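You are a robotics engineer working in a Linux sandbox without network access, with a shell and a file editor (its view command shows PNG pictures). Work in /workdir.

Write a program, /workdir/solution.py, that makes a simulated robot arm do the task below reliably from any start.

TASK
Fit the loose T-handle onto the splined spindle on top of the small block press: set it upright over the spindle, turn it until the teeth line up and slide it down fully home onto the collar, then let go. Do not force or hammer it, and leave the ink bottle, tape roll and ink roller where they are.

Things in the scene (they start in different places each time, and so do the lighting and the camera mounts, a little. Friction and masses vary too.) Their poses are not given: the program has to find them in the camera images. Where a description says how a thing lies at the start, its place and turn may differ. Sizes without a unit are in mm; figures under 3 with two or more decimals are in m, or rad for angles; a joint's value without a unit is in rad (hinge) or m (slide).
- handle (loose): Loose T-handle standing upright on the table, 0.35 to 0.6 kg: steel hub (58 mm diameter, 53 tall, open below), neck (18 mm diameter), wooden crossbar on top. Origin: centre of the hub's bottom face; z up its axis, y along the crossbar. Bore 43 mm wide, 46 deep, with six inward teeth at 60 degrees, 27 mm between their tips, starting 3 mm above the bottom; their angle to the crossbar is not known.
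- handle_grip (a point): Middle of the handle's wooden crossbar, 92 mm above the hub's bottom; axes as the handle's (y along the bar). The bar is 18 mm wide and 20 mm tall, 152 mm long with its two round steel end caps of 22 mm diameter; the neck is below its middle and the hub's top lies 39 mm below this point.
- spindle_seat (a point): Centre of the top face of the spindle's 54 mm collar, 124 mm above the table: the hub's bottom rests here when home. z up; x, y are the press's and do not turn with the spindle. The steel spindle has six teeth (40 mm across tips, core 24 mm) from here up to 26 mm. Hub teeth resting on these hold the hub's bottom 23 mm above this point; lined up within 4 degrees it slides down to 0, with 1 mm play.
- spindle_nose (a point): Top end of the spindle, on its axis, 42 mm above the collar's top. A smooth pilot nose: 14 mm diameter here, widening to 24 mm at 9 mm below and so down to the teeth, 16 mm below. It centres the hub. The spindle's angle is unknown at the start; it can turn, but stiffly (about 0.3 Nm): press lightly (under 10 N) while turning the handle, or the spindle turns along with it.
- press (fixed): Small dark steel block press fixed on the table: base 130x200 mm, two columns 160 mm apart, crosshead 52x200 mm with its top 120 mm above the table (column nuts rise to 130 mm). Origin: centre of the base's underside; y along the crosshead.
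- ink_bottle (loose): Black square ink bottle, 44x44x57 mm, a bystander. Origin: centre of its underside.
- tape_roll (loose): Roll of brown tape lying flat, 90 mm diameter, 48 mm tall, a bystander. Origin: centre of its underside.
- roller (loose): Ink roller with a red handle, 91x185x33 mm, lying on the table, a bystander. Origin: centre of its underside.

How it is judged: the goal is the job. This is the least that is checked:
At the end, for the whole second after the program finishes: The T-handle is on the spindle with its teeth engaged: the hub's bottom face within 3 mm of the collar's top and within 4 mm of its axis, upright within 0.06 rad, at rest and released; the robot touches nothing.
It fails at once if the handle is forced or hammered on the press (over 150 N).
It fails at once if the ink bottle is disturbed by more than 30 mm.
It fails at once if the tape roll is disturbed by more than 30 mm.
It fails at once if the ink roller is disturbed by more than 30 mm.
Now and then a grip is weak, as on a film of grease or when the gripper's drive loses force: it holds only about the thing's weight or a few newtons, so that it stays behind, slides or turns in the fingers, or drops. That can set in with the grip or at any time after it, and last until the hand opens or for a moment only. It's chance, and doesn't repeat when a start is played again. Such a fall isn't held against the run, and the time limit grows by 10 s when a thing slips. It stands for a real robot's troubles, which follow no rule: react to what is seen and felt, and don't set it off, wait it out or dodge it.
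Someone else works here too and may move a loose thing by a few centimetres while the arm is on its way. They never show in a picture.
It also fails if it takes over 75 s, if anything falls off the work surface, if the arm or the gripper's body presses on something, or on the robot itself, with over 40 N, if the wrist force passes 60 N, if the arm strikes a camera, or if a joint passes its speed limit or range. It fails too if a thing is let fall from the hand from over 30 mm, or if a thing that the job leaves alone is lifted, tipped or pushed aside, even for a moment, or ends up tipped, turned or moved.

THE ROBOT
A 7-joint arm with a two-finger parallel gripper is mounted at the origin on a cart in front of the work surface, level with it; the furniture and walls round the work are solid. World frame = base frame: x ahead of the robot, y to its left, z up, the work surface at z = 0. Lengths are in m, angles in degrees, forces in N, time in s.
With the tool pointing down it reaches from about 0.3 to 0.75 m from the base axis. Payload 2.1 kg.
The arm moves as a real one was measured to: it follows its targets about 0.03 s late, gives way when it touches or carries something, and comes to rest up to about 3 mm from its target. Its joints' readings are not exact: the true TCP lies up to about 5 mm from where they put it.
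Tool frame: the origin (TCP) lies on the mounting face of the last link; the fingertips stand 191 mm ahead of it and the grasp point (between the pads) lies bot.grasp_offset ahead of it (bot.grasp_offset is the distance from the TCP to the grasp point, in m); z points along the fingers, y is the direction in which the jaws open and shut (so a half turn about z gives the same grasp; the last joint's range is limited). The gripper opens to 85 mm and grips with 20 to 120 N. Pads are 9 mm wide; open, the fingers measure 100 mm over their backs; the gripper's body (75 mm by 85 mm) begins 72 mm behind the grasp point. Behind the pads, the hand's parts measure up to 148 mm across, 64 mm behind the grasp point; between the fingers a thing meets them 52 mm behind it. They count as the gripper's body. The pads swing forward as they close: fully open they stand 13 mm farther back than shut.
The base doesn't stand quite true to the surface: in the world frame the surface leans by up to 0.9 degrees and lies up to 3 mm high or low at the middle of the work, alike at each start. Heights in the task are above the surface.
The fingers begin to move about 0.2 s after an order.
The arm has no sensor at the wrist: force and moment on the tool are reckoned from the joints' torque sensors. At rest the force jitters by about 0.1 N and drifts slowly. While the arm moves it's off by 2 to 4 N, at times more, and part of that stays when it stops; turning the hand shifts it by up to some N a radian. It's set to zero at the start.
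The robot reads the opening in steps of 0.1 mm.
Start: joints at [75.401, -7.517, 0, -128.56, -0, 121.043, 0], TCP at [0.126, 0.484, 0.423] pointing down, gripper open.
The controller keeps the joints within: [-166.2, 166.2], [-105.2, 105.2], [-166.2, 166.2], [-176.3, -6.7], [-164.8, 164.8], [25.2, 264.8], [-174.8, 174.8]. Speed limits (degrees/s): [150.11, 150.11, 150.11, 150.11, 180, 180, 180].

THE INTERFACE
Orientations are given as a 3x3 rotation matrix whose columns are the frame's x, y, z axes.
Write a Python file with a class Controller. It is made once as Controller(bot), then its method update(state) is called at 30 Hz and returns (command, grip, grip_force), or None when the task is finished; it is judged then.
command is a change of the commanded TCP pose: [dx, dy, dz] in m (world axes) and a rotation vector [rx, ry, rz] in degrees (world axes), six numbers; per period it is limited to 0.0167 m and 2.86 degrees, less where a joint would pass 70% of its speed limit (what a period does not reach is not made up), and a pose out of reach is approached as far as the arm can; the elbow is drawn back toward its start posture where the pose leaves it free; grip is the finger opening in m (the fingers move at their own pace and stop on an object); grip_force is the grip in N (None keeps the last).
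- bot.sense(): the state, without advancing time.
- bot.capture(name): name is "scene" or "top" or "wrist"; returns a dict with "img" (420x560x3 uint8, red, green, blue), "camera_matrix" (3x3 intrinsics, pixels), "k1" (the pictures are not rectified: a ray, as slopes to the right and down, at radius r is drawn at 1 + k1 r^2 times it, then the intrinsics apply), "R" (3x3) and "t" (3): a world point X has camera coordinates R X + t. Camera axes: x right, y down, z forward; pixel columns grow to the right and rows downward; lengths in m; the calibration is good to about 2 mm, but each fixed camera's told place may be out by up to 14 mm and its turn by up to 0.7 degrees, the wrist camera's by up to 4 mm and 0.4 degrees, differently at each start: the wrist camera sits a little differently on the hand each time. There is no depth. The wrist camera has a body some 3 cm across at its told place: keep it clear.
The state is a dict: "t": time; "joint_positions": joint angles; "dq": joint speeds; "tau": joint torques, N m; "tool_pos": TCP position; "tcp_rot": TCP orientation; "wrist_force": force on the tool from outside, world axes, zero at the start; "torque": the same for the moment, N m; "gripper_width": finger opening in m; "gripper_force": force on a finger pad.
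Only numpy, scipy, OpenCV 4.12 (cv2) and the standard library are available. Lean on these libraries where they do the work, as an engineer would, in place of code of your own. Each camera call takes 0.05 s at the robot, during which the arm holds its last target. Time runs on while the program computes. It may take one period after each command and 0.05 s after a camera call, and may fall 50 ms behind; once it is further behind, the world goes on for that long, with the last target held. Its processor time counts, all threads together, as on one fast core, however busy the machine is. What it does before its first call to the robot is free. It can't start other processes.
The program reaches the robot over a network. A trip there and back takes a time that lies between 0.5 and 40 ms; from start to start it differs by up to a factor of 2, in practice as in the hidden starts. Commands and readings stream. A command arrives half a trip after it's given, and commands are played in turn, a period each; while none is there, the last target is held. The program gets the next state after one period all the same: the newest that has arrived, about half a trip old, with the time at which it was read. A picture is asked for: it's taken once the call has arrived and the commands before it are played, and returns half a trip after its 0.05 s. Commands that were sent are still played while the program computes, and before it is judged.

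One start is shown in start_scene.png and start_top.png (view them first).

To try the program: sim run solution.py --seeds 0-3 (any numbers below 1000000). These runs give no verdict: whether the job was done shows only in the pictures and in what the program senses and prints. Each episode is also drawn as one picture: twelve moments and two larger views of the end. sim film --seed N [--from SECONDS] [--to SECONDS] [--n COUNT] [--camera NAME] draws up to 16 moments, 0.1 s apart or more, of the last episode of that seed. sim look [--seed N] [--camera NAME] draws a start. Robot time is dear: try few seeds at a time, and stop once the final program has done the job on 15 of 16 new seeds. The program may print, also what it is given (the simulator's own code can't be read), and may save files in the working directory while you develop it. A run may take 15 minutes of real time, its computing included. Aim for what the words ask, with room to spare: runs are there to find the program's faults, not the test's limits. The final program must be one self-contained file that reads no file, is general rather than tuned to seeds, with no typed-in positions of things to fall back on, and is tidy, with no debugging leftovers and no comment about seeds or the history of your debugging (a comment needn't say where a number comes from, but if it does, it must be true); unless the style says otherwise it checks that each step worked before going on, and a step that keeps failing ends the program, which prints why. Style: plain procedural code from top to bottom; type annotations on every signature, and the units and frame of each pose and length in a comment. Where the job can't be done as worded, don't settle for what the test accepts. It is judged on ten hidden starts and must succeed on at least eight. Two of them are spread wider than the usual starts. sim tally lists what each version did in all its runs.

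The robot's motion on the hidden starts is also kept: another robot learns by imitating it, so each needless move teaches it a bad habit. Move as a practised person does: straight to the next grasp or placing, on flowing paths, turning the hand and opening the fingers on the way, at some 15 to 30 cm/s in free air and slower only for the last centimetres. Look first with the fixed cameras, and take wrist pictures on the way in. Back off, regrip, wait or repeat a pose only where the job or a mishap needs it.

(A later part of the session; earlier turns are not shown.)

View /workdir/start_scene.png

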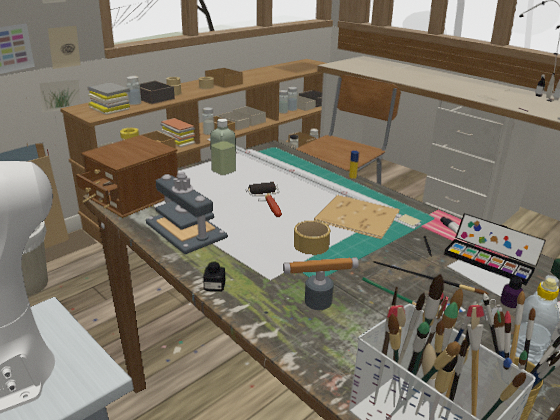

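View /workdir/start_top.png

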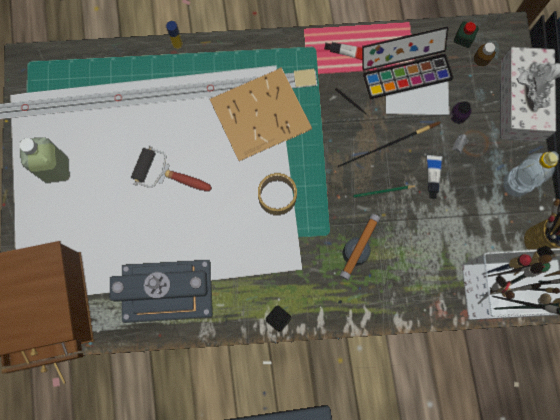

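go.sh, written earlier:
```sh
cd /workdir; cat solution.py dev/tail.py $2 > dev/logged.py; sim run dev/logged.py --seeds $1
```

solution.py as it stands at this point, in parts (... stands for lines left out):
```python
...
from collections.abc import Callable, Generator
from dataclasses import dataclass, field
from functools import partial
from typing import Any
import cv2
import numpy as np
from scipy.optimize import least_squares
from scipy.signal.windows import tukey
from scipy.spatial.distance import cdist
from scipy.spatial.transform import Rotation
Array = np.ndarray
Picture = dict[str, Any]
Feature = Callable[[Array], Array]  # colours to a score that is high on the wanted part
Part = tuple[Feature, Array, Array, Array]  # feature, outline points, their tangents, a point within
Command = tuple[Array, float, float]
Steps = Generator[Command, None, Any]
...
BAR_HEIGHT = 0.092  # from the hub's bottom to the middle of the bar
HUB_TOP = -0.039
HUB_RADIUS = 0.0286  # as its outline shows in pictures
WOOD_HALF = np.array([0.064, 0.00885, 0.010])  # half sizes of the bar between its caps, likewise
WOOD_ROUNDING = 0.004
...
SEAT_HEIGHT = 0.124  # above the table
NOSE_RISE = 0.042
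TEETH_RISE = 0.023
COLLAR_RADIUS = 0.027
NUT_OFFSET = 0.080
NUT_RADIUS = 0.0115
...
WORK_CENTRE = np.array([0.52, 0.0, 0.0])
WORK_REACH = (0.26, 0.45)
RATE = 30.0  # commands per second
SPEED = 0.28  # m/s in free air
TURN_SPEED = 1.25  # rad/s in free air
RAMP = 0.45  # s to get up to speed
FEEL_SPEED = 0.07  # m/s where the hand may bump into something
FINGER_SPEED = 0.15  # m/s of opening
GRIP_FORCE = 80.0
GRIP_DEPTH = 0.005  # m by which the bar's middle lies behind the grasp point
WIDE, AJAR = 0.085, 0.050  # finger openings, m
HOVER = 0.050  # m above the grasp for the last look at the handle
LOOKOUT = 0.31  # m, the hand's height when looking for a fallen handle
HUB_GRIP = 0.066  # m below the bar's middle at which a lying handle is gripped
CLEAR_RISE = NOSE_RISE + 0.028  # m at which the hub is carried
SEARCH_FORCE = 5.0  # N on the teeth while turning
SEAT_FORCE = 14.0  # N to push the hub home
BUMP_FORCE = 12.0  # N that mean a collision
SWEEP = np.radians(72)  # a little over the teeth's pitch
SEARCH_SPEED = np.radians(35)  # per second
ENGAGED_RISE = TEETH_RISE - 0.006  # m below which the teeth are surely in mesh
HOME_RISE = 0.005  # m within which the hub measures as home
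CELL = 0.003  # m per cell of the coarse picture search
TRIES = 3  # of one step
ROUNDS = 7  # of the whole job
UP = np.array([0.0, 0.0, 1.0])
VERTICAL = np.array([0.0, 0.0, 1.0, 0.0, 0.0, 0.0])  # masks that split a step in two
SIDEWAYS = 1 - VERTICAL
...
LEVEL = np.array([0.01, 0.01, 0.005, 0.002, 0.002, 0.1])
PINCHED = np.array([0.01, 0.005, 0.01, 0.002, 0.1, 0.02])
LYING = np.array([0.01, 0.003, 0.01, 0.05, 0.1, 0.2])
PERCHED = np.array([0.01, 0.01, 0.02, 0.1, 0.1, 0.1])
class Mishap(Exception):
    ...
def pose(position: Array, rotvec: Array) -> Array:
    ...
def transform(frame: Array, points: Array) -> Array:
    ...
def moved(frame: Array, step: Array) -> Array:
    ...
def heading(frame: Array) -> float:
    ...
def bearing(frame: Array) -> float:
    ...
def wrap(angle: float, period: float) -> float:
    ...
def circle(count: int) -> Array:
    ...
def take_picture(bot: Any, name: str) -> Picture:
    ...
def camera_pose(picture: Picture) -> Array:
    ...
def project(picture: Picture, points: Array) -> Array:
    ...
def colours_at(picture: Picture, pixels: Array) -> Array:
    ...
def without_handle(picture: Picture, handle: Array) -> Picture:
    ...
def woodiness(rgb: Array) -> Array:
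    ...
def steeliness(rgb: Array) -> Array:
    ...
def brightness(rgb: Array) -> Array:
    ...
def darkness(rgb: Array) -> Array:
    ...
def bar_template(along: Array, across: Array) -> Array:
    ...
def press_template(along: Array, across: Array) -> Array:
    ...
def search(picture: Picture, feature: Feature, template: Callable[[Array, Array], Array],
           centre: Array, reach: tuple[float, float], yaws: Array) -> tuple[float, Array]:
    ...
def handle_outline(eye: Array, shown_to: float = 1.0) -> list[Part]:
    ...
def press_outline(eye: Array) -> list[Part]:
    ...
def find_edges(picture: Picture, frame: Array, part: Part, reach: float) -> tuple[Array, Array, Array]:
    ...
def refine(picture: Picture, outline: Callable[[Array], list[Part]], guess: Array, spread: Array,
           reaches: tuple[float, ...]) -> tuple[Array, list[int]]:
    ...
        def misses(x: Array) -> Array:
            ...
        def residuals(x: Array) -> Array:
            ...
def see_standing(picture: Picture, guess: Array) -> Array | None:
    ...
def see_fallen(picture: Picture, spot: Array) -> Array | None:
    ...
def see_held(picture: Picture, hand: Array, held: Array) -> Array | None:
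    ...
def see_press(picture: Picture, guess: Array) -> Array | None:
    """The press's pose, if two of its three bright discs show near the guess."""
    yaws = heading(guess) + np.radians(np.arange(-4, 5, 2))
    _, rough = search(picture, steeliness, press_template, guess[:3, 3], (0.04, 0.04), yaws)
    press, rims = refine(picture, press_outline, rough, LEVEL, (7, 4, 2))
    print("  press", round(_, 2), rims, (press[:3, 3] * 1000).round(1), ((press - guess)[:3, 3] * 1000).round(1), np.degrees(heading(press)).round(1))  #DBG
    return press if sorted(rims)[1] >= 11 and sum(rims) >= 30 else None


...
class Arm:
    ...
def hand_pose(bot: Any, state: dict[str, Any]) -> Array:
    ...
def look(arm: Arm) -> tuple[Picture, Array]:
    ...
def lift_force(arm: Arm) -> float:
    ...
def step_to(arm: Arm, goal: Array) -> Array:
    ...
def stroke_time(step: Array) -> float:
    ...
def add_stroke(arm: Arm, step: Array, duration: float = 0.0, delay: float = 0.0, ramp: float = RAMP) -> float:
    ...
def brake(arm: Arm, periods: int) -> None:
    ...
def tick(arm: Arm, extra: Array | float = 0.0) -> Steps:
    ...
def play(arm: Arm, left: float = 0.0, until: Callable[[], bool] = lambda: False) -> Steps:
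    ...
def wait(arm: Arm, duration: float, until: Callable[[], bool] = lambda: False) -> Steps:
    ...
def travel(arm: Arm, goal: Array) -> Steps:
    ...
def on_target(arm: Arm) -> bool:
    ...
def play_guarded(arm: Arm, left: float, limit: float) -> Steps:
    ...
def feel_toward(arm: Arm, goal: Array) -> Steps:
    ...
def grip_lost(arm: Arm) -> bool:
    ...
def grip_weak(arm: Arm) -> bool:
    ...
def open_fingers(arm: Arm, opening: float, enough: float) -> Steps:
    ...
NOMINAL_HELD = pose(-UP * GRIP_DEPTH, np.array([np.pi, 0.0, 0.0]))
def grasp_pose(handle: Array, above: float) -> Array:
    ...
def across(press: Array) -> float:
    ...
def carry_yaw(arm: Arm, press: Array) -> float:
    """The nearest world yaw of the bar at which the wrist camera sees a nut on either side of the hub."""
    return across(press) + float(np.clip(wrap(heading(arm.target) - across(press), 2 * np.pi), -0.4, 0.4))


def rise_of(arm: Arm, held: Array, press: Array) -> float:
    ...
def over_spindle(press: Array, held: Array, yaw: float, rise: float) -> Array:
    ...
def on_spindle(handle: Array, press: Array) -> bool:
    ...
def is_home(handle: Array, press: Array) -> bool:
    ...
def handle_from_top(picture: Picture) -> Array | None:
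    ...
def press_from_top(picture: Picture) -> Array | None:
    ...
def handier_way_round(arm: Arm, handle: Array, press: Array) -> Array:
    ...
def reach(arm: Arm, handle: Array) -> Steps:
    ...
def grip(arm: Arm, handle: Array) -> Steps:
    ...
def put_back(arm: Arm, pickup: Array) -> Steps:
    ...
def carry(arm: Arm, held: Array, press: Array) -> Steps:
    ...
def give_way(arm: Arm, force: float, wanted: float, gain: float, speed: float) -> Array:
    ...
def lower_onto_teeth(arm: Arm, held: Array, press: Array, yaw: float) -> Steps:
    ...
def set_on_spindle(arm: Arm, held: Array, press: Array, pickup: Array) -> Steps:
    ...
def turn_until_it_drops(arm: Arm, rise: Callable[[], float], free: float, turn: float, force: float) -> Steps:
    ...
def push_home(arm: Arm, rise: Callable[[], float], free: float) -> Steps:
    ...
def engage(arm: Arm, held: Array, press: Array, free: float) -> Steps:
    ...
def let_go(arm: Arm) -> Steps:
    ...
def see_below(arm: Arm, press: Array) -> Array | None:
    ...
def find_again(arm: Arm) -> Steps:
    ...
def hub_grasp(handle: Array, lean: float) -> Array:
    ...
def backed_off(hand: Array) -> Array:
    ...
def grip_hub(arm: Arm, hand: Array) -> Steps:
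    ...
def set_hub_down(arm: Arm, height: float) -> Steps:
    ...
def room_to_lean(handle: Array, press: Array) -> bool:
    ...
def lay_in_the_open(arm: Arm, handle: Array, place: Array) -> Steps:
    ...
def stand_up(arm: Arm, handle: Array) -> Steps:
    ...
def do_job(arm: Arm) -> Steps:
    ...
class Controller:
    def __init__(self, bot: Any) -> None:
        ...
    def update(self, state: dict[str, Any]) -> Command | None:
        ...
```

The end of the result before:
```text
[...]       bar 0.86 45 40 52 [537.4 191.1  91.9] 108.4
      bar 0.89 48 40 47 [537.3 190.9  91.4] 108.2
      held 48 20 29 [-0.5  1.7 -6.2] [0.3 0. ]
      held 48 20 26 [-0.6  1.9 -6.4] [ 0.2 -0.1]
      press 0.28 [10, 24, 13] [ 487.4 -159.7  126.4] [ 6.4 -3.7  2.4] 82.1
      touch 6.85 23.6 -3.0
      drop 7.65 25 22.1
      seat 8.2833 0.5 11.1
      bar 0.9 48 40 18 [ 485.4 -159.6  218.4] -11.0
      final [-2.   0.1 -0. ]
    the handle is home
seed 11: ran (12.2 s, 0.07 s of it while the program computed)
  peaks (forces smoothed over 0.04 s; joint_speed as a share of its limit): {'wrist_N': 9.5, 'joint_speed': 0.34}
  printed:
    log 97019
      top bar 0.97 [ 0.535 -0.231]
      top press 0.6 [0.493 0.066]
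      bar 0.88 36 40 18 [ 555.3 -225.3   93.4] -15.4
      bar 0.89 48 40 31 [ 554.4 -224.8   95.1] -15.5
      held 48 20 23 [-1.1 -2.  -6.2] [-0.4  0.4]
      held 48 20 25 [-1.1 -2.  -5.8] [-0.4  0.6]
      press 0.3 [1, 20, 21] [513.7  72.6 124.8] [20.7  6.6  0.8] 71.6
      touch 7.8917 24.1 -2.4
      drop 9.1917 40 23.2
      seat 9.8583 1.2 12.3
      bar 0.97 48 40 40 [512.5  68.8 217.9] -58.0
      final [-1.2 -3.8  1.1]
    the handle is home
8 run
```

```bash
cd /workdir; sed -i 's/2 \* np.pi), -0.4, 0.4))/2 * np.pi), -0.25, 0.25))/; s/sorted(rims)\[1\] >= 11/sorted(rims)[1] >= 9/' solution.py; sed -i 's/s.t0+.15/s.t0+.2/' dev/drop.py; (cat dev/drop.py; echo "_D=[.30,.26,.22,.19]") > dev/h.py; sh dev/go.sh 1-6 dev/h.py | grep -v drawn
```

```text
seed 1: ran (30.93 s, 0.33 s of it while the program computed)
  peaks (forces smoothed over 0.04 s; joint_speed as a share of its limit): {'wrist_N': 15.44, 'joint_speed': 0.46}
  printed:
    log 83322
      top bar 0.91 [0.445 0.243]
      top press 0.48 [ 0.532 -0.21 ]
    drop at 0.22
      bar 0.85 48 40 52 [454.  226.6  95. ] 9.8
      bar 0.84 46 40 44 [453.6 226.4  94.6] 9.8
      held 48 20 23 [-1.1  2.1 -5.4] [0.1 0.3]
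    5.6 s: the handle slipped out of the fingers
      bar 0.29 6 6 1 [ 545.9 -122.7  221.9] -22.0
      bar 0.29 2 6 0 [ 536.8 -126.6  227.2] -26.3
      top bar 0.86 [0.529 0.027]
      fallen 0.092 0 0.71 39 20 2 [529.6  16.2  85.2] [-0. -0.  1.] 0.0
      fallen 0.0286 -2 0.83 45 40 0 [550.5  11.8  29. ] [-0.64 -0.77  0.04] 0.11
      fallen 0.0286 2 0.83 45 40 26 [550.7  11.8  28.3] [ 0.63  0.77 -0.1 ] 0.11
      fallen 0.239 0 0.36 0 17 0 [524.3 -18.8 239.1] [-0.  0.  1.] -0.0
    10.3 s: the fingers met something beside the hub
      bar 0.15 1 1 1 [553.  -14.4  94.2] 7.3
      top bar 0.55 [0.715 0.102]
      fallen 0.092 0 0.74 33 20 2 [533.5   1.2  82.5] [ 0. -0.  1.] 0.0
      fallen 0.0286 -2 0.86 44 40 0 [551.4  11.1  27.5] [-0.7  -0.71 -0.  ] -0.16
      fallen 0.0286 2 0.86 44 40 53 [553.1  13.9  18.5] [ 0.63  0.7  -0.35] -0.02
      fallen 0.239 0 0.38 0 20 0 [535.  -73.7 237.3] [-0.03  0.    1.  ] -0.02
    14.2 s: the fingers met something beside the hub
      bar 0.14 2 0 3 [529.9 -12.9  93.8] 3.1
      top bar 0.55 [0.715 0.102]
      fallen 0.092 0 0.74 39 20 3 [534.6   2.9  79.5] [-0.  0.  1.] -0.0
      fallen 0.0286 -2 0.85 44 40 0 [551.4  10.9  27.9] [-0.7  -0.71  0.01] -0.18
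      fallen 0.0286 2 0.85 44 40 53 [553.2  13.7  18.5] [ 0.63  0.69 -0.35] -0.02
      fallen 0.239 0 0.37 0 20 0 [534.6 -69.7 237.6] [-0.02  0.    1.  ] -0.02
    18.0 s: the fingers met something beside the hub
      bar 0.14 3 0 4 [530.6 -12.6  92.8] 3.0
      top bar 0.56 [0.715 0.102]
      fallen 0.092 0 0.74 36 20 2 [534.5   2.9  79.6] [-0. -0.  1.] -0.0
      fallen 0.0286 -2 0.86 44 40 0 [551.5  11.1  27.5] [-0.7  -0.71  0.  ] -0.18
      fallen 0.0286 2 0.86 44 40 50 [553.2  13.8  18.3] [ 0.63  0.7  -0.35] -0.02
      fallen 0.239 0 0.37 0 19 0 [534.7 -69.8 237.9] [-0.03  0.    1.  ] -0.02
    21.9 s: the fingers met something beside the hub
      bar 0.14 1 0 6 [543.8  -3.5  87. ] 81.4
      top bar 0.55 [0.715 0.102]
      fallen 0.092 0 0.74 34 20 3 [534.6   2.8  79.5] [-0. -0.  1.] -0.0
      fallen 0.0286 -2 0.86 44 40 0 [551.6  11.   27.5] [-0.7  -0.71  0.  ] -0.17
      fallen 0.0286 2 0.86 44 40 51 [553.3  13.7  18.5] [ 0.63  0.7  -0.35] -0.02
      fallen 0.239 0 0.37 0 19 0 [534.8 -69.9 238.1] [-0.03  0.    1.  ] -0.03
    25.7 s: the fingers met something beside the hub
      bar 0.14 3 0 4 [530.2 -13.7  91.5] 0.7
      top bar 0.56 [0.715 0.102]
      fallen 0.092 0 0.74 35 20 4 [534.4   2.7  80.2] [ 0. -0.  1.] 0.0
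      fallen 0.0286 -2 0.86 44 40 0 [551.6  11.   27.4] [-0.7  -0.71 -0.  ] -0.17
      fallen 0.0286 2 0.86 44 40 50 [553.3  13.7  18.3] [ 0.63  0.7  -0.35] -0.02
      fallen 0.239 0 0.37 0 20 0 [534.9 -69.9 237.7] [-0.02  0.    1.  ] -0.02
    29.6 s: the fingers met something beside the hub
      bar 0.14 1 3 5 [591.7 -35.6  91.2] 16.5
    stopping: the handle is not home after 7 rounds
seed 2: ran (34.72 s, 1.56 s of it while the program computed)
  peaks (forces smoothed over 0.04 s; joint_speed as a share of its limit): {'wrist_N': 7.54, 'joint_speed': 0.33}; upsets: ['handle was moved 19 mm at 3.4 s']
  printed:
    log 92429
      top bar 0.95 [ 0.463 -0.279]
      top press 0.57 [0.544 0.183]
    drop at 0.26
      bar 0.97 48 40 46 [ 457.5 -280.7   95.5] -65.6
      bar 0.93 48 40 32 [ 473.7 -289.2   96.1] -65.4
      held 48 20 23 [ 0.6 -1.4 -6.1] [-0.   0.8]
    7.2 s: the handle slipped out of the fingers
      bar 0.5 19 20 2 [471.   79.4  89.3] -41.5
      top bar 0.54 [0.778 0.117]
      fallen 0.092 0 0.52 19 20 2 [428.1 114.7  94.7] [ 0. -0.  1.] 0.0
      fallen 0.0286 -2 0.61 25 20 4 [466.3  73.9  30.1] [-0.61 -0.79 -0.04] -0.04
      fallen 0.0286 2 0.61 25 20 11 [462.4  74.8  26. ] [0.68 0.71 0.15] 0.19
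      fallen 0.239 0 0.27 9 14 6 [415.2 145.2 239.5] [-0.09 -0.06  0.99] -0.03
      top bar 0.53 [0.778 0.117]
      fallen 0.092 0 0.3 6 17 0 [412.6  90.   94.5] [-0.  0.  1.] 0.0
      fallen 0.0286 -2 0.32 1 20 11 [417.   91.9  29.7] [-0.01  1.    0.03] 0.14
      fallen 0.0286 2 0.32 10 17 3 [433.6 101.6  29.3] [-0.24 -0.97  0.05] 0.59
      fallen 0.239 0 0.25 6 5 7 [631.6   0.7 244.5] [-0.19  0.07  0.98] 0.17
      top bar 0.54 [0.778 0.12 ]
      fallen 0.092 0 0.19 7 7 0 [ 668.  -103.6   92.5] [0. 0. 1.] -0.0
      fallen 0.0286 -2 0.21 20 15 22 [751.4 -76.5  31.2] [-0.12  0.99  0.09] -0.64
      fallen 0.0286 2 0.21 13 8 1 [717.  -83.3  28. ] [ 0.18 -0.98  0.01] -0.11
      fallen 0.239 0 0.21 3 20 4 [ 706.  -137.9  244.1] [-0.11  0.1   0.99] 0.09
      top bar 0.53 [0.778 0.117]
      fallen 0.092 0 0.17 0 0 0 [ 721.2 -169.1   92. ] [0. 0. 1.] 0.0
      fallen 0.0286 -2 0.17 0 0 0 [ 733.2 -136.1   28.6] [-0.42 -0.91  0.  ] 0.0
      fallen 0.0286 2 0.17 0 0 2 [ 734.3 -134.    28.7] [ 0.42  0.91 -0.  ] -0.0
      fallen 0.239 0 0.27 19 7 11 [ 512.8 -511.   224.7] [-0.18 -0.12  0.98] 0.06
    12.0 s: the handle is nowhere to be seen
      bar 0.06 3 10 0 [ 467.4 -370.4   91.4] 18.7
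      top bar 0.52 [0.778 0.117]
      fallen 0.092 0 0.17 0 0 0 [ 709.2 -160.1   92. ] [0. 0. 1.] 0.0
      fallen 0.0286 -2 0.17 0 0 0 [ 730.2 -130.1   28.6] [-0.42 -0.91  0.  ] 0.0
      fallen 0.0286 2 0.17 0 0 2 [ 729.2 -132.    28.5] [0.42 0.91 0.  ] -0.0
      fallen 0.239 0 0.27 13 6 15 [ 513.1 -509.5  242.4] [-0.16  0.09  0.98] -0.14
      top bar 0.53 [0.778 0.117]
      fallen 0.092 0 0.2 5 17 0 [744.4 -43.6  75.1] [ 0. -0.  1.] 0.0
      fallen 0.0286 -2 0.21 6 0 10 [689.9 -55.8  27.4] [-0.9  -0.42  0.1 ] -0.26
      fallen 0.0286 2 0.21 7 0 0 [693.4 -53.8  28.5] [ 0.92  0.39 -0.  ] 0.08
      fallen 0.239 0 0.2 3 20 2 [ 709.  -136.7  241.7] [-0.1   0.04  0.99] 0.09
      top bar 0.53 [0.778 0.12 ]
      fallen 0.092 0 0.3 9 0 2 [438.9  88.5  94.2] [-0.  0.  1.] 0.0
      fallen 0.0286 -2 0.32 1 20 12 [417.4  91.8  29.4] [0.   1.   0.02] 0.17
      fallen 0.0286 2 0.32 9 16 2 [433.8 101.3  29.2] [-0.24 -0.97  0.04] 0.59
      fallen 0.239 0 0.26 6 5 7 [631.5   1.8 244.2] [-0.19  0.07  0.98] 0.17
      top bar 0.54 [0.778 0.117]
      fallen 0.092 0 0.53 19 20 1 [428.5 114.5  94. ] [ 0. -0.  1.] 0.0
      fallen 0.0286 -2 0.62 24 20 3 [466.4  73.8  30. ] [-0.61 -0.79 -0.03] -0.04
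      fallen 0.0286 2 0.62 24 20 11 [463.8  73.8  25.3] [0.67 0.72 0.19] 0.12
      fallen 0.239 0 0.27 1 16 0 [603.1 105.4 254.1] [-0.05 -0.02  1.  ] 0.04
    16.3 s: the handle is nowhere to be seen
      bar 0.51 19 20 1 [471.1  79.9  91.2] -40.4
      top bar 0.53 [0.778 0.12 ]
      fallen 0.092 0 0.53 19 19 2 [428.4 114.7  94.1] [ 0. -0.  1.] 0.0
      fallen 0.0286 -2 0.62 26 20 3 [466.4  73.8  29. ] [-0.61 -0.79 -0.07] -0.04
      fallen 0.0286 2 0.62 24 20 6 [466.   74.1  27.2] [0.61 0.79 0.06] 0.01
      fallen 0.239 0 0.27 8 15 1 [593.6 110.6 258.9] [-0.08  0.36  0.93] -0.23
      top bar 0.54 [0.778 0.12 ]
      fallen 0.092 0 0.3 6 17 0 [412.6  90.   94.2] [-0.  0.  1.] 0.0
      fallen 0.0286 -2 0.32 1 20 14 [417.   91.7  30. ] [-0.01  1.    0.02] 0.14
      fallen 0.0286 2 0.32 9 18 3 [433.6 101.5  29.3] [-0.24 -0.97  0.05] 0.59
      fallen 0.239 0 0.25 6 5 8 [630.6   0.8 245.6] [-0.18  0.08  0.98] 0.17
      top bar 0.54 [0.778 0.12 ]
      fallen 0.092 0 0.19 7 0 0 [661.6 -79.1  92.2] [0. 0. 1.] 0.0
      fallen 0.0286 -2 0.2 23 9 21 [738.4 -78.3  27.1] [-0.09  0.97  0.21] -0.45
      fallen 0.0286 2 0.2 13 9 1 [716.7 -83.3  28.1] [ 0.17 -0.99  0.01] -0.11
      fallen 0.239 0 0.22 11 20 12 [ 706.7 -143.3  227.5] [0.11 0.12 0.99] -0.11
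      top bar 0.52 [0.778 0.117]
      fallen 0.092 0 0.17 0 0 0 [ 721.2 -169.1   92. ] [0. 0. 1.] 0.0
      fallen 0.0286 -2 0.17 0 0 0 [ 733.2 -136.1   28.6] [-0.42 -0.91  0.  ] 0.0
      fallen 0.0286 2 0.17 0 0 2 [ 734.4 -134.1   28.7] [ 0.42  0.91 -0.  ] -0.0
      fallen 0.239 0 0.27 18 7 10 [ 512.9 -511.4  224. ] [-0.18 -0.12  0.98] 0.06
    20.6 s: the handle is nowhere to be seen
      bar 0.06 3 11 0 [ 467.4 -370.8   91.4] 18.4
      top bar 0.52 [0.778 0.12 ]
      fallen 0.092 0 0.17 0 0 0 [ 709.2 -160.1   92. ] [0. 0. 1.] 0.0
      fallen 0.0286 -2 0.17 0 0 0 [ 730.2 -130.1   28.6] [-0.42 -0.91  0.  ] 0.0
      fallen 0.0286 2 0.17 0 0 2 [ 729.1 -132.    28.5] [0.42 0.91 0.  ] 0.0
      fallen 0.239 0 0.28 8 8 9 [ 522.  -531.5  206.1] [-0.    0.12  0.99] -0.11
      top bar 0.53 [0.778 0.117]
      fallen 0.092 0 0.19 3 16 0 [742.2 -43.5  78.7] [ 0. -0.  1.] 0.0
      fallen 0.0286 -2 0.21 6 0 9 [691.5 -53.4  26.6] [-0.91 -0.39  0.16] -0.15
      fallen 0.0286 2 0.21 7 0 0 [693.5 -53.7  28.5] [ 0.92  0.39 -0.  ] 0.08
      fallen 0.239 0 0.21 3 20 3 [ 710.3 -136.6  241.4] [-0.12  0.01  0.99] 0.11
      top bar 0.53 [0.775 0.114]
      fallen 0.092 0 0.3 6 16 0 [412.6  90.3  94.3] [-0.  0.  1.] 0.0
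      fallen 0.0286 -2 0.32 1 20 12 [416.9  91.9  29.6] [-0.    1.    0.03] 0.14
      fallen 0.0286 2 0.32 9 16 2 [433.8 101.2  29.3] [-0.24 -0.97  0.05] 0.6
      fallen 0.239 0 0.25 6 5 7 [631.    1.7 244.5] [-0.18  0.07  0.98] 0.16
      top bar 0.54 [0.778 0.117]
      fallen 0.092 0 0.53 19 20 1 [428.5 114.6  94.1] [ 0. -0.  1.] 0.0
      fallen 0.0286 -2 0.62 26 20 3 [466.5  73.6  29.9] [-0.61 -0.79 -0.04] -0.06
      fallen 0.0286 2 0.62 28 20 5 [466.   72.5  29.3] [0.61 0.79 0.07] -0.2
      fallen 0.239 0 0.27 1 17 0 [603.1 105.5 255.2] [-0.05 -0.02  1.  ] 0.05
    24.8 s: the handle is nowhere to be seen
      bar 0.51 20 20 0 [471.   79.8  90.3] -40.3
      top bar 0.54 [0.778 0.117]
      fallen 0.092 0 0.53 18 19 2 [428.4 114.7  94. ] [ 0. -0.  1.] 0.0
      fallen 0.0286 -2 0.62 26 20 3 [466.3  73.4  30. ] [-0.61 -0.79 -0.04] -0.09
      fallen 0.0286 2 0.62 25 20 6 [465.9  74.1  27.2] [0.61 0.79 0.06] 0.02
      fallen 0.239 0 0.27 5 15 2 [593.3 110.7 258.6] [-0.16  0.41  0.9 ] -0.23
      top bar 0.54 [0.778 0.12 ]
      fallen 0.092 0 0.3 6 17 0 [412.6  90.   94.3] [-0.  0.  1.] 0.0
      fallen 0.0286 -2 0.32 1 20 14 [417.1  91.5  29.8] [-0.01  1.    0.01] 0.15
      fallen 0.0286 2 0.32 9 17 3 [433.6 101.5  29.3] [-0.24 -0.97  0.05] 0.59
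      fallen 0.239 0 0.25 7 5 8 [6.320e+02 1.000e-01 2.425e+02] [-0.17  0.06  0.98] 0.16
      top bar 0.53 [0.778 0.117]
      fallen 0.092 0 0.19 7 7 0 [ 668.1 -103.7   92.5] [0. 0. 1.] -0.0
      fallen 0.0286 -2 0.21 6 0 11 [685.7 -52.   27.6] [-0.89 -0.45  0.06] -0.11
      fallen 0.0286 2 0.21 7 0 0 [693.5 -53.7  28.6] [ 0.92  0.39 -0.  ] 0.08
      fallen 0.239 0 0.21 11 20 13 [ 707.3 -143.3  226.9] [0.11 0.12 0.99] -0.11
      top bar 0.54 [0.775 0.114]
      fallen 0.092 0 0.17 0 0 0 [ 721.2 -169.1   92. ] [0. 0. 1.] 0.0
      fallen 0.0286 -2 0.17 0 0 0 [ 733.2 -136.1   28.6] [-0.42 -0.91  0.  ] 0.0
      fallen 0.0286 2 0.17 0 0 2 [ 734.3 -134.    28.7] [ 0.42  0.91 -0.  ] 0.0
      fallen 0.239 0 0.27 18 8 13 [ 512.8 -510.9  224.9] [-0.18 -0.11  0.98] 0.05
    29.0 s: the handle is nowhere to be seen
      bar 0.05 1 9 0 [ 468.7 -379.3   92. ] 6.7
      top bar 0.52 [0.775 0.111]
      fallen 0.092 0 0.17 0 0 0 [ 730.2 -169.1   92. ] [0. 0. 1.] 0.0
      fallen 0.0286 -2 0.17 0 0 0 [ 730.2 -130.1   28.6] [-0.42 -0.91  0.  ] 0.0
      fallen 0.0286 2 0.17 0 0 2 [ 728.9 -131.8   28.5] [0.42 0.91 0.  ] -0.0
      fallen 0.239 0 0.27 10 10 6 [ 521.1 -509.4  226.9] [0.06 0.05 1.  ] -0.01
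      top bar 0.53 [0.778 0.117]
      fallen 0.092 0 0.19 14 4 1 [719.3 -82.6  90.6] [-0.  0.  1.] 0.0
      fallen 0.0286 -2 0.21 6 0 10 [691.8 -54.3  26.6] [-0.9  -0.4   0.15] -0.14
      fallen 0.0286 2 0.21 8 0 0 [693.5 -53.6  28.5] [ 0.92  0.39 -0.  ] 0.09
      fallen 0.239 0 0.2 5 20 2 [ 709.5 -136.1  240.4] [-0.1   0.05  0.99] 0.08
      top bar 0.53 [0.775 0.114]
      fallen 0.092 0 0.3 9 0 2 [438.8  88.3  94.3] [-0.  0.  1.] 0.0
      fallen 0.0286 -2 0.32 2 20 12 [417.1  91.9  29.4] [-0.    1.    0.03] 0.15
      fallen 0.0286 2 0.32 9 17 2 [433.8 101.2  29.3] [-0.24 -0.97  0.05] 0.59
      fallen 0.239 0 0.25 7 5 7 [631.8   1.6 243.8] [-0.19  0.07  0.98] 0.17
      top bar 0.53 [0.778 0.117]
      fallen 0.092 0 0.53 19 20 1 [428.5 114.5  94. ] [ 0. -0.  1.] 0.0
      fallen 0.0286 -2 0.62 24 20 2 [466.5  73.7  29.4] [-0.61 -0.79 -0.03] -0.05
      fallen 0.0286 2 0.62 25 20 10 [461.9  75.3  26.3] [0.69 0.71 0.13] 0.23
      fallen 0.239 0 0.27 1 16 0 [603.2 105.4 253.6] [-0.05 -0.02  1.  ] 0.04
    33.2 s: the handle is nowhere to be seen
      bar 0.51 20 19 1 [471.   79.7  90. ] -40.3
    stopping: the handle is not home after 7 rounds
seed 3: ran (33.95 s, 2.03 s of it while the program computed)
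  peaks (forces smoothed over 0.04 s; joint_speed as a share of its limit): {'wrist_N': 8.41, 'joint_speed': 0.36}; upsets: ['handle was moved 25 mm at 2.4 s']
  printed:
    log 41139
      top bar 0.95 [ 0.46  -0.186]
      top press 0.55 [0.532 0.096]
    drop at 0.19
      bar 0.92 47 40 45 [ 446.8 -147.3   97.8] 46.7
      bar 0.9 48 40 41 [ 446.7 -147.2   97.3] 46.6
      held 48 20 23 [-0.8 -0.7 -5.8] [-0.1  0. ]
    6.3 s: the handle slipped out of the fingers
      bar 0.11 0 0 0 [592.3  22.3 216. ] 54.8
      bar 0.08 8 0 1 [576.5  22.1 238.7] -25.5
      top bar 0.49 [0.76  0.126]
      fallen 0.092 0 0.41 13 17 0 [728.7 100.8  88.4] [-0. -0.  1.] 0.0
      fallen 0.0286 -2 0.21 7 9 18 [702.7 -42.2  26. ] [-0.98 -0.01  0.18] 0.29
      fallen 0.0286 2 0.21 7 11 0 [704.1 -49.2  28.4] [ 0.99 -0.12 -0.  ] -0.06
      fallen 0.239 0 0.31 7 20 36 [626.4  13.7 246.1] [-0.23  0.18  0.96] -0.27
      top bar 0.49 [0.76  0.123]
      fallen 0.092 0 0.35 15 2 0 [727.5  79.5  88.4] [-0. -0.  1.] 0.0
      fallen 0.0286 -2 0.22 0 20 23 [734.3 -14.2  30.1] [-0.17  0.98  0.08] -0.17
      fallen 0.0286 2 0.22 17 13 0 [721.9   1.5  28.1] [ 0.41 -0.91  0.01] -0.36
      fallen 0.239 0 0.21 10 4 1 [615.3 -16.3 253. ] [ 0.01 -0.14  0.99] 0.14
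      top bar 0.49 [0.76  0.123]
      fallen 0.092 0 0.21 11 6 0 [658.1 -61.4  89.2] [0. 0. 1.] -0.0
      fallen 0.0286 -2 0.25 18 13 1 [710.7  -8.1  29. ] [-0.73  0.69 -0.01] -0.25
      fallen 0.0286 2 0.25 8 16 39 [712.3 -11.   27.5] [ 0.76 -0.64  0.01] -0.25
      fallen 0.239 0 0.17 0 0 16 [ 668.9 -259.8  240.1] [-0.02  0.02  1.  ] -0.02
      top bar 0.49 [0.76  0.123]
      fallen 0.092 0 0.16 5 0 9 [ 650.9 -243.3   91.4] [0. 0. 1.] 0.0
      fallen 0.0286 -2 0.16 6 4 8 [ 460.8 -555.9   27.4] [-0.92 -0.39 -0.09] 0.19
      fallen 0.0286 2 0.16 12 0 1 [ 476.1 -590.3   29.8] [0.75 0.65 0.12] 0.36
      fallen 0.239 0 0.17 0 0 2 [ 511.8 -226.7  239.6] [ 0.01 -0.    1.  ] -0.01
    11.1 s: the handle is nowhere to be seen
      bar 0.06 1 0 8 [ 594.7 -392.8   91.4] -25.8
      top bar 0.49 [0.757 0.105]
      fallen 0.092 0 0.16 5 0 9 [ 651.  -243.2   91.4] [ 0. -0.  1.] 0.0
      fallen 0.0286 -2 0.15 6 4 7 [ 460.7 -556.9   27.3] [-0.92 -0.38 -0.08] 0.19
< truncated lines 240-339 >
...3.6  30.6] [-0.21  0.97  0.11] -0.19
      fallen 0.0286 2 0.22 17 11 0 [721.5   1.   28.1] [ 0.41 -0.91  0.01] -0.36
      fallen 0.239 0 0.2 11 3 4 [611.4 -16.1 260. ] [ 0.39 -0.06  0.92] 0.1
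      top bar 0.48 [0.76  0.123]
      fallen 0.092 0 0.41 13 14 0 [729.3 108.3  88.7] [-0. -0.  1.] 0.0
      fallen 0.0286 -2 0.21 17 16 1 [723.2 -56.7  29.5] [-0.42 -0.91 -0.  ] 0.34
      fallen 0.0286 2 0.21 17 16 3 [724.2 -56.9  28. ] [ 0.4   0.92 -0.06] 0.34
      fallen 0.239 0 0.29 5 20 40 [618.9  16.9 249.4] [-0.29  0.2   0.94] -0.31
    32.4 s: the handle is nowhere to be seen
      bar 0.15 6 5 3 [607.1  20.2 213.8] -22.4
      bar 0.17 4 9 1 [585.2  22.3 238.9] -19.6
    stopping: the handle is not home after 7 rounds
seed 4: ran (33.06 s, 1.59 s of it while the program computed)
  peaks (forces smoothed over 0.04 s; joint_speed as a share of its limit): {'wrist_N': 7.62, 'joint_speed': 0.24}
  printed:
    log 95463
      top bar 0.92 [0.529 0.231]
      top press 0.6 [ 0.52  -0.252]
    drop at 0.19
      bar 0.97 48 40 56 [533.3 231.3  90.7] 19.1
      bar 0.99 48 40 54 [533.2 231.2  90.4] 19.0
      held 48 20 27 [-1.1 -0.5 -5.9] [0.3 0.1]
    6.1 s: the handle slipped out of the fingers
      bar 0.09 3 0 8 [ 592.1 -174.   216.3] -17.0
      bar 0.1 1 0 1 [ 591.4 -196.   239.1] -25.9
      top bar 0.47 [0.691 0.135]
      fallen 0.092 0 0.19 12 0 3 [697.8 -71.2  89.1] [0. 0. 1.] -0.0
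      fallen 0.0286 -2 0.2 14 3 2 [723.2 -50.3  28.5] [-0.67  0.74 -0.  ] -0.08
      fallen 0.0286 2 0.2 7 9 29 [727.1 -56.5  28. ] [ 0.79 -0.61  0.01] -0.07
      fallen 0.239 0 0.18 0 0 11 [ 649.6 -259.8  248.1] [0.09 0.02 1.  ] 0.0
      top bar 0.45 [0.682 0.123]
      fallen 0.092 0 0.3 27 20 0 [650.6  74.1  88.4] [-0.  0.  1.] -0.0
      fallen 0.0286 -2 0.22 30 20 0 [686.4 110.9  29.7] [-0.79  0.61  0.  ] 0.13
      fallen 0.0286 2 0.22 44 20 2 [689.1 114.7  29.8] [ 0.75 -0.64  0.19] 0.03
      fallen 0.239 0 0.17 0 0 0 [512.4  47.  239. ] [0. 0. 1.] 0.0
      top bar 0.46 [0.691 0.135]
      fallen 0.092 0 0.26 20 0 2 [661.7 111.5  89.2] [ 0. -0.  1.] -0.0
      fallen 0.0286 -2 0.32 33 21 0 [700.1 128.8  26.9] [-0.73  0.69 -0.04] -0.24
      fallen 0.0286 2 0.32 33 21 0 [700.1 128.8  26.9] [ 0.73 -0.69  0.04] -0.24
      fallen 0.239 0 0.18 0 0 3 [649.3  33.9 229.4] [ 0.03 -0.07  1.  ] 0.08
      top bar 0.43 [0.55 0.36]
      fallen 0.092 0 0.37 9 20 3 [578.5 393.4  91. ] [-0. -0.  1.] 0.0
      fallen 0.0286 -2 0.33 19 18 13 [495.1 370.   28.5] [-0.04  1.   -0.09] 0.09
      fallen 0.0286 2 0.33 22 18 0 [494.4 369.6  28.7] [ 0.09 -1.   -0.  ] 0.0
      fallen 0.239 0 0.44 0 3 6 [487.9 327.5 223.6] [-0.1  -0.08  0.99] 0.12
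    10.8 s: the handle is nowhere to be seen
      bar 0.05 1 0 9 [497.3 169.6  90.9] 68.1
      top bar 0.47 [0.679 0.12 ]
      fallen 0.092 0 0.37 9 20 3 [579.6 393.1  91.2] [-0. -0.  1.] 0.0
      fallen 0.0286 -2 0.34 20 19 11 [495.2 369.9  29. ] [-0.04  1.   -0.09] 0.09
      fallen 0.0286 2 0.34 21 20 0 [494.5 369.7  28.7] [ 0.08 -1.   -0.  ] 0.01
      fallen 0.239 0 0.44 1 3 5 [488.7 318.7 217.9] [ 0.02 -0.1   0.99] 0.02
      top bar 0.46 [0.679 0.12 ]
      fallen 0.092 0 0.26 16 3 0 [673.  127.8  91.5] [ 0. -0.  1.] -0.0
      fallen 0.0286 -2 0.32 32 24 0 [700.3 129.1  27. ] [-0.72  0.69 -0.04] -0.24
      fallen 0.0286 2 0.32 32 24 0 [700.3 129.1  27. ] [ 0.72 -0.69  0.04] -0.24
      fallen 0.239 0 0.18 0 0 7 [646.2  39.2 218.9] [0.04 0.02 1.  ] -0.01
      top bar 0.43 [0.553 0.36 ]
      fallen 0.092 0 0.31 25 20 0 [650.3  74.   88.2] [-0.  0.  1.] -0.0
      fallen 0.0286 -2 0.22 30 20 0 [686.5 111.3  29.7] [-0.79  0.62  0.01] 0.13
      fallen 0.0286 2 0.22 10 18 10 [689.8 111.2  27.6] [ 0.74 -0.57  0.35] 0.13
      fallen 0.239 0 0.18 0 0 1 [510.8  44.3 239.1] [ 0.01 -0.    1.  ] -0.01
      top bar 0.46 [0.691 0.135]
      fallen 0.092 0 0.19 12 7 0 [707.8 -61.9  90.5] [ 0. -0.  1.] -0.0
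      fallen 0.0286 -2 0.2 23 0 17 [ 496.  -249.2   26.9] [-0.95 -0.09  0.31] 0.18
      fallen 0.0286 2 0.2 0 0 6 [ 519.1 -269.1   28.2] [1.   0.05 0.02] 0.01
      fallen 0.239 0 0.18 0 0 12 [ 634.8 -261.8  264.9] [0.16 0.02 0.99] 0.02
    14.9 s: the handle is nowhere to be seen
      bar 0.08 2 0 8 [ 562.  -249.2  214. ] -9.2
      bar 0.08 3 0 0 [ 590.8 -179.2  241.5] -25.0
      top bar 0.46 [0.679 0.12 ]
      fallen 0.092 0 0.19 11 9 0 [708.2 -61.5  91.3] [0. 0. 1.] -0.0
      fallen 0.0286 -2 0.19 23 0 17 [ 496.1 -249.5   26.9] [-0.95 -0.09  0.31] 0.18
      fallen 0.0286 2 0.19 16 0 3 [ 495.6 -275.2   27.5] [ 1.    0.03 -0.02] 0.14
      fallen 0.239 0 0.18 0 0 12 [ 635.3 -260.3  261.7] [0.13 0.02 0.99] 0.01
      top bar 0.47 [0.679 0.12 ]
      fallen 0.092 0 0.3 28 20 0 [650.6  74.1  88.2] [-0.  0.  1.] -0.0
      fallen 0.0286 -2 0.22 31 20 0 [686.4 110.9  29.7] [-0.79  0.62  0.  ] 0.13
      fallen 0.0286 2 0.22 43 20 10 [711.2 139.6  23.3] [ 0.79 -0.53  0.32] -0.37
      fallen 0.239 0 0.17 0 0 0 [512.4  47.  239. ] [0. 0. 1.] 0.0
      top bar 0.47 [0.691 0.135]
      fallen 0.092 0 0.26 23 0 2 [662.  111.4  88.4] [0. 0. 1.] -0.0
      fallen 0.0286 -2 0.32 32 24 0 [700.3 128.9  26.8] [-0.73  0.68 -0.05] -0.24
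      fallen 0.0286 2 0.32 32 24 0 [700.3 128.9  26.8] [ 0.73 -0.68  0.05] -0.24
      fallen 0.239 0 0.18 0 0 3 [649.2  34.  229.3] [ 0.03 -0.07  1.  ] 0.08
      top bar 0.43 [0.55 0.36]
      fallen 0.092 0 0.37 8 19 3 [578.6 393.5  90.5] [-0. -0.  1.] 0.0
      fallen 0.0286 -2 0.34 21 20 11 [495.2 369.7  28.9] [-0.04  1.   -0.08] 0.09
      fallen 0.0286 2 0.34 20 20 0 [494.5 369.6  28.7] [ 0.08 -1.   -0.  ] 0.01
      fallen 0.239 0 0.44 2 4 5 [484.5 312.2 237.6] [-0.01 -0.11  0.99] 0.05
    18.9 s: the handle is nowhere to be seen
      bar 0.05 1 0 9 [497.2 168.3  90.9] 68.0
      top bar 0.47 [0.682 0.123]
      fallen 0.092 0 0.37 8 20 3 [579.9 393.6  90.4] [-0. -0.  1.] 0.0
      fallen 0.0286 -2 0.34 19 17 9 [495.1 369.8  29. ] [-0.04  1.   -0.08] 0.08
      fallen 0.0286 2 0.34 21 19 0 [494.5 369.6  28.7] [ 0.08 -1.   -0.  ] 0.0
      fallen 0.239 0 0.44 0 3 7 [482.8 315.6 241.7] [-0.01 -0.02  1.  ] 0.02
      top bar 0.46 [0.682 0.123]
      fallen 0.092 0 0.26 23 0 1 [661.4 110.1  88.1] [-0.  0.  1.] -0.0
      fallen 0.0286 -2 0.32 33 23 0 [700.3 129.2  27.1] [-0.73  0.69 -0.03] -0.24
      fallen 0.0286 2 0.32 33 23 0 [700.3 129.2  27.1] [ 0.73 -0.69  0.03] -0.24
      fallen 0.239 0 0.18 0 0 10 [646.6  39.  221.5] [0.02 0.03 1.  ] -0.02
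      top bar 0.44 [0.553 0.36 ]
      fallen 0.092 0 0.3 26 20 0 [650.1  73.8  88.5] [-0.  0.  1.] -0.0
      fallen 0.0286 -2 0.22 31 20 0 [686.3 111.   29.7] [-0.79  0.62  0.01] 0.13
      fallen 0.0286 2 0.22 24 20 11 [687.2 111.5  26.5] [ 0.65 -0.64  0.4 ] 0.19
      fallen 0.239 0 0.18 0 0 1 [510.8  44.3 239.1] [ 0.01 -0.    1.  ] -0.01
      top bar 0.47 [0.682 0.123]
      fallen 0.092 0 0.19 12 6 0 [707.9 -61.9  90.6] [ 0. -0.  1.] -0.0
      fallen 0.0286 -2 0.2 23 0 17 [ 496.  -249.2   26.9] [-0.95 -0.09  0.31] 0.18
      fallen 0.0286 2 0.2 16 0 3 [ 495.6 -275.2   27.5] [ 1.    0.03 -0.02] 0.15
      fallen 0.239 0 0.18 0 0 11 [ 634.5 -262.5  263.1] [0.14 0.02 0.99] 0.02
    23.1 s: the handle is nowhere to be seen
      bar 0.08 2 0 8 [ 562.2 -249.3  213.9] -9.1
      bar 0.08 3 0 0 [ 590.  -179.1  239.2] -18.9
      top bar 0.46 [0.679 0.12 ]
      fallen 0.092 0 0.19 12 8 0 [708.2 -61.6  91.2] [0. 0. 1.] -0.0
      fallen 0.0286 -2 0.19 23 0 17 [ 496.1 -249.7   26.7] [-0.95 -0.09  0.31] 0.18
      fallen 0.0286 2 0.19 16 0 3 [ 495.6 -275.2   27.5] [ 1.    0.03 -0.02] 0.14
      fallen 0.239 0 0.18 0 0 12 [ 635.8 -260.2  262.8] [0.15 0.02 0.99] 0.01
      top bar 0.47 [0.679 0.12 ]
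      fallen 0.092 0 0.3 27 20 0 [650.5  73.9  88.3] [-0.  0.  1.] -0.0
      fallen 0.0286 -2 0.22 31 20 0 [686.4 110.9  29.7] [-0.79  0.61  0.  ] 0.13
      fallen 0.0286 2 0.22 41 20 18 [717.7 146.9  18.7] [ 0.8  -0.51  0.32] -0.44
      fallen 0.239 0 0.17 0 0 1 [511.1  47.2 239. ] [ 0.01 -0.    1.  ] -0.01
      top bar 0.46 [0.679 0.12 ]
      fallen 0.092 0 0.26 22 0 2 [661.8 111.3  88.6] [ 0. -0.  1.] -0.0
      fallen 0.0286 -2 0.32 30 22 0 [700.3 129.   27. ] [-0.72  0.69 -0.05] -0.24
      fallen 0.0286 2 0.32 30 22 0 [700.3 129.   27. ] [ 0.72 -0.69  0.05] -0.24
      fallen 0.239 0 0.18 0 0 3 [649.3  34.  229.5] [ 0.03 -0.07  1.  ] 0.08
      top bar 0.45 [0.55 0.36]
      fallen 0.092 0 0.37 8 19 3 [578.2 392.9  91.5] [-0. -0.  1.] 0.0
      fallen 0.0286 -2 0.33 21 20 12 [495.2 369.6  29.3] [-0.04  1.   -0.09] 0.09
      fallen 0.0286 2 0.33 20 20 0 [494.4 369.6  28.7] [ 0.09 -1.   -0.  ] -0.0
      fallen 0.239 0 0.44 0 3 5 [486.8 326.1 226. ] [-0.09 -0.03  1.  ] 0.1
    27.2 s: the handle is nowhere to be seen
      bar 0.05 1 0 8 [497.2 167.   90.9] 68.2
      top bar 0.47 [0.691 0.135]
      fallen 0.092 0 0.38 10 20 3 [579.9 393.5  90.4] [-0. -0.  1.] 0.0
      fallen 0.0286 -2 0.33 21 19 10 [495.2 369.8  28.8] [-0.04  1.   -0.08] 0.09
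      fallen 0.0286 2 0.33 19 20 0 [494.5 369.6  28.7] [ 0.08 -1.   -0.  ] 0.0
      fallen 0.239 0 0.44 0 7 5 [484.3 317.  229.4] [-0.03 -0.07  1.  ] 0.05
      top bar 0.47 [0.691 0.135]
      fallen 0.092 0 0.26 23 0 1 [660.3 109.3  88.7] [0. 0. 1.] -0.0
      fallen 0.0286 -2 0.32 34 27 0 [700.2 129.1  27. ] [-0.73  0.68 -0.03] -0.24
      fallen 0.0286 2 0.32 34 27 0 [700.2 129.1  27. ] [ 0.73 -0.68  0.03] -0.24
      fallen 0.239 0 0.18 0 0 10 [646.6  38.7 221.4] [0.02 0.02 1.  ] -0.02
      top bar 0.44 [0.553 0.36 ]
      fallen 0.092 0 0.31 26 20 0 [650.1  73.8  88.5] [-0.  0.  1.] -0.0
      fallen 0.0286 -2 0.22 31 20 0 [686.3 111.   29.7] [-0.79  0.62  0.01] 0.13
      fallen 0.0286 2 0.22 24 20 10 [687.3 111.6  26.5] [ 0.65 -0.64  0.4 ] 0.18
      fallen 0.239 0 0.18 0 0 1 [510.8  44.3 239.1] [ 0.01 -0.    1.  ] -0.01
      top bar 0.45 [0.682 0.123]
      fallen 0.092 0 0.19 11 5 0 [708.3 -61.5  91.2] [0. 0. 1.] -0.0
      fallen 0.0286 -2 0.2 23 0 17 [ 496.1 -249.    26.7] [-0.95 -0.09  0.31] 0.17
      fallen 0.0286 2 0.2 17 0 3 [ 495.6 -275.1   27.5] [ 1.    0.04 -0.02] 0.15
      fallen 0.239 0 0.18 0 0 10 [ 634.6 -261.   262.4] [0.14 0.04 0.99] 0.0
    31.4 s: the handle is nowhere to be seen
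      bar 0.08 3 0 8 [ 562.5 -249.4  213.3] -9.5
      bar 0.08 3 0 1 [ 589.2 -186.8  238.3] -20.9
    stopping: the handle is not home after 7 rounds
seed 5: ran (41.83 s, 0.42 s of it while the program computed)
  peaks (forces smoothed over 0.04 s; joint_speed as a share of its limit): {'wrist_N': 6.47, 'joint_speed': 0.82}
  printed:
    log 50778
      top bar 0.93 [ 0.553 -0.201]
      top press 0.64 [0.481 0.084]
    drop at 0.22
      bar 0.98 48 40 27 [ 551.4 -195.5   94.5] 15.3
      bar 0.98 47 40 25 [ 551.6 -195.7   94.5] 15.3
      held 47 20 23 [-0.6 -1.7 -5.1] [0.3 0.2]
    6.5 s: the handle slipped out of the fingers
      bar 0.08 2 3 2 [474.6  11.2 220. ] -32.2
      bar 0.1 3 8 2 [495.5 -12.  230.6] -11.9
      top bar 0.85 [ 0.628 -0.111]
      fallen 0.092 0 0.8 39 20 0 [ 626.9 -104.1   80.8] [-0. -0.  1.] 0.0
      fallen 0.0286 -2 0.94 44 40 0 [ 641.1 -109.    27.7] [-0.97 -0.24  0.  ] -0.19
      fallen 0.0286 2 0.94 44 40 69 [ 643.2 -108.1   18.1] [ 0.91  0.27 -0.31] 0.0
      fallen 0.239 0 0.34 13 11 0 [ 604.5 -156.9  235.4] [ 0.   -0.04  1.  ] 0.04
    11.8 s: a pose is out of the arm's reach
      bar 0.13 0 4 2 [ 687.7 -105.5   89.6] -18.7
      top bar 0.7 [ 0.628 -0.114]
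      fallen 0.092 0 0.8 38 20 1 [ 626.7 -105.9   82.6] [-0. -0.  1.] 0.0
      fallen 0.0286 -2 0.94 45 40 1 [ 640.9 -109.4   27.5] [-0.97 -0.25 -0.  ] -0.17
      fallen 0.0286 2 0.94 44 40 69 [ 642.9 -108.2   17.9] [ 0.91  0.27 -0.31] -0.0
      fallen 0.239 0 0.34 3 17 8 [ 603.1 -174.   304.4] [-0.13  0.21  0.97] -0.24
    17.4 s: a pose is out of the arm's reach
      bar 0.13 2 3 2 [ 688.2 -108.8   93.4] -24.8
      top bar 0.71 [ 0.628 -0.114]
      fallen 0.092 0 0.8 39 20 1 [ 627.3 -106.1   80.6] [-0. -0.  1.] -0.0
      fallen 0.0286 -2 0.94 45 40 1 [ 640.9 -109.3   27.5] [-0.97 -0.25 -0.  ] -0.17
      fallen 0.0286 2 0.94 44 40 72 [ 642.9 -108.2   18.1] [ 0.91  0.27 -0.31] -0.0
      fallen 0.239 0 0.34 12 12 2 [ 605.1 -162.5  232.4] [-0.2  -0.19  0.96] 0.12
    23.1 s: a pose is out of the arm's reach
      bar 0.13 1 11 4 [687.4 -96.3  89. ] -23.0
      top bar 0.71 [ 0.628 -0.114]
      fallen 0.092 0 0.8 39 20 1 [ 627.2 -106.1   81.1] [-0. -0.  1.] 0.0
      fallen 0.0286 -2 0.94 45 40 1 [ 640.9 -109.4   27.5] [-0.97 -0.25 -0.01] -0.17
      fallen 0.0286 2 0.94 44 40 71 [ 642.8 -108.3   18.3] [ 0.91  0.27 -0.31] -0.01
      fallen 0.239 0 0.34 12 10 5 [ 603.1 -164.7  238.6] [-0.39 -0.12  0.91] -0.0
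    28.9 s: a pose is out of the arm's reach
      bar 0.13 1 8 4 [686.7 -97.5  88.4] -24.8
      top bar 0.7 [ 0.628 -0.114]
      fallen 0.092 0 0.8 39 20 1 [ 627.2 -106.1   81.1] [-0. -0.  1.] -0.0
      fallen 0.0286 -2 0.94 45 40 1 [ 640.9 -109.4   27.5] [-0.97 -0.25 -0.  ] -0.17
      fallen 0.0286 2 0.94 44 40 71 [ 642.8 -108.3   18.4] [ 0.91  0.27 -0.31] -0.0
      fallen 0.239 0 0.34 1 2 1 [ 615.3 -163.1  245.8] [-0.06  0.05  1.  ] -0.06
    34.7 s: a pose is out of the arm's reach
      bar 0.13 1 10 4 [687.3 -96.3  89.1] -22.9
      top bar 0.71 [ 0.628 -0.114]
      fallen 0.092 0 0.8 39 20 1 [ 627.3 -106.2   80.7] [-0. -0.  1.] -0.0
      fallen 0.0286 -2 0.94 45 40 1 [ 640.9 -109.4   27.6] [-0.97 -0.25 -0.  ] -0.17
      fallen 0.0286 2 0.94 44 40 71 [ 642.8 -108.3   18.4] [ 0.91  0.27 -0.31] -0.01
      fallen 0.239 0 0.34 10 13 1 [ 606.3 -160.6  224.3] [-0.11 -0.17  0.98] 0.13
    40.4 s: a pose is out of the arm's reach
      bar 0.13 1 8 5 [ 685.7 -103.8   96.2] -29.3
    stopping: the handle is not home after 7 rounds
seed 6: ran (15.32 s, 0.07 s of it while the program computed)
  peaks (forces smoothed over 0.04 s; joint_speed as a share of its limit): {'wrist_N': 10.11, 'joint_speed': 0.36}
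  printed:
    log 97001
      top bar 0.83 [0.49  0.123]
      top press 0.61 [ 0.532 -0.255]
    drop at 0.26
      bar 0.96 48 40 52 [490.  128.9  97.4] 51.1
      bar 0.97 48 40 51 [489.9 128.8  96.6] 51.1
      held 48 20 30 [-1.2 -1.8 -5.9] [ 0. -0.]
    5.6 s: the handle slipped out of the fingers
      bar 0.07 0 0 11 [ 495.5 -124.4   93.2] 70.0
      top bar 0.41 [0.628 0.45 ]
      fallen 0.092 0 0.88 48 40 45 [483.2 -42.8  98.6] [-0.  0.  1.] 0.0
      fallen 0.0286 -2 0.68 29 20 5 [501.   -4.   33.6] [0.03 1.   0.05] 0.38
      fallen 0.0286 2 0.68 29 20 14 [499.6  -2.6  31. ] [ 0.02 -1.   -0.01] 0.28
      fallen 0.239 0 0.53 5 11 8 [ 459.  -103.1  199.1] [-0.06  0.61  0.79] 0.07
      bar 0.96 43 40 29 [484.5 -42.9  98.7] 9.0
      bar 0.97 48 40 37 [484.4 -42.3  97.9] 9.1
      held 48 20 27 [-1.1 -1.7 -5.7] [0.  0.2]
      held 48 20 22 [-1.  -1.8 -5.4] [0.  0.3]
      press 0.43 [3, 24, 24] [ 536.  -245.8  132.4] [4.  9.2 8.4] 101.9
      touch 12.35 16.9 -2.9
      seat 12.9833 -0.1 11.7
      bar 0.91 48 40 15 [ 535.  -245.3  223.8] 7.1
      final [-1.1  0.5 -0.5]
    the handle is home
6 run
```

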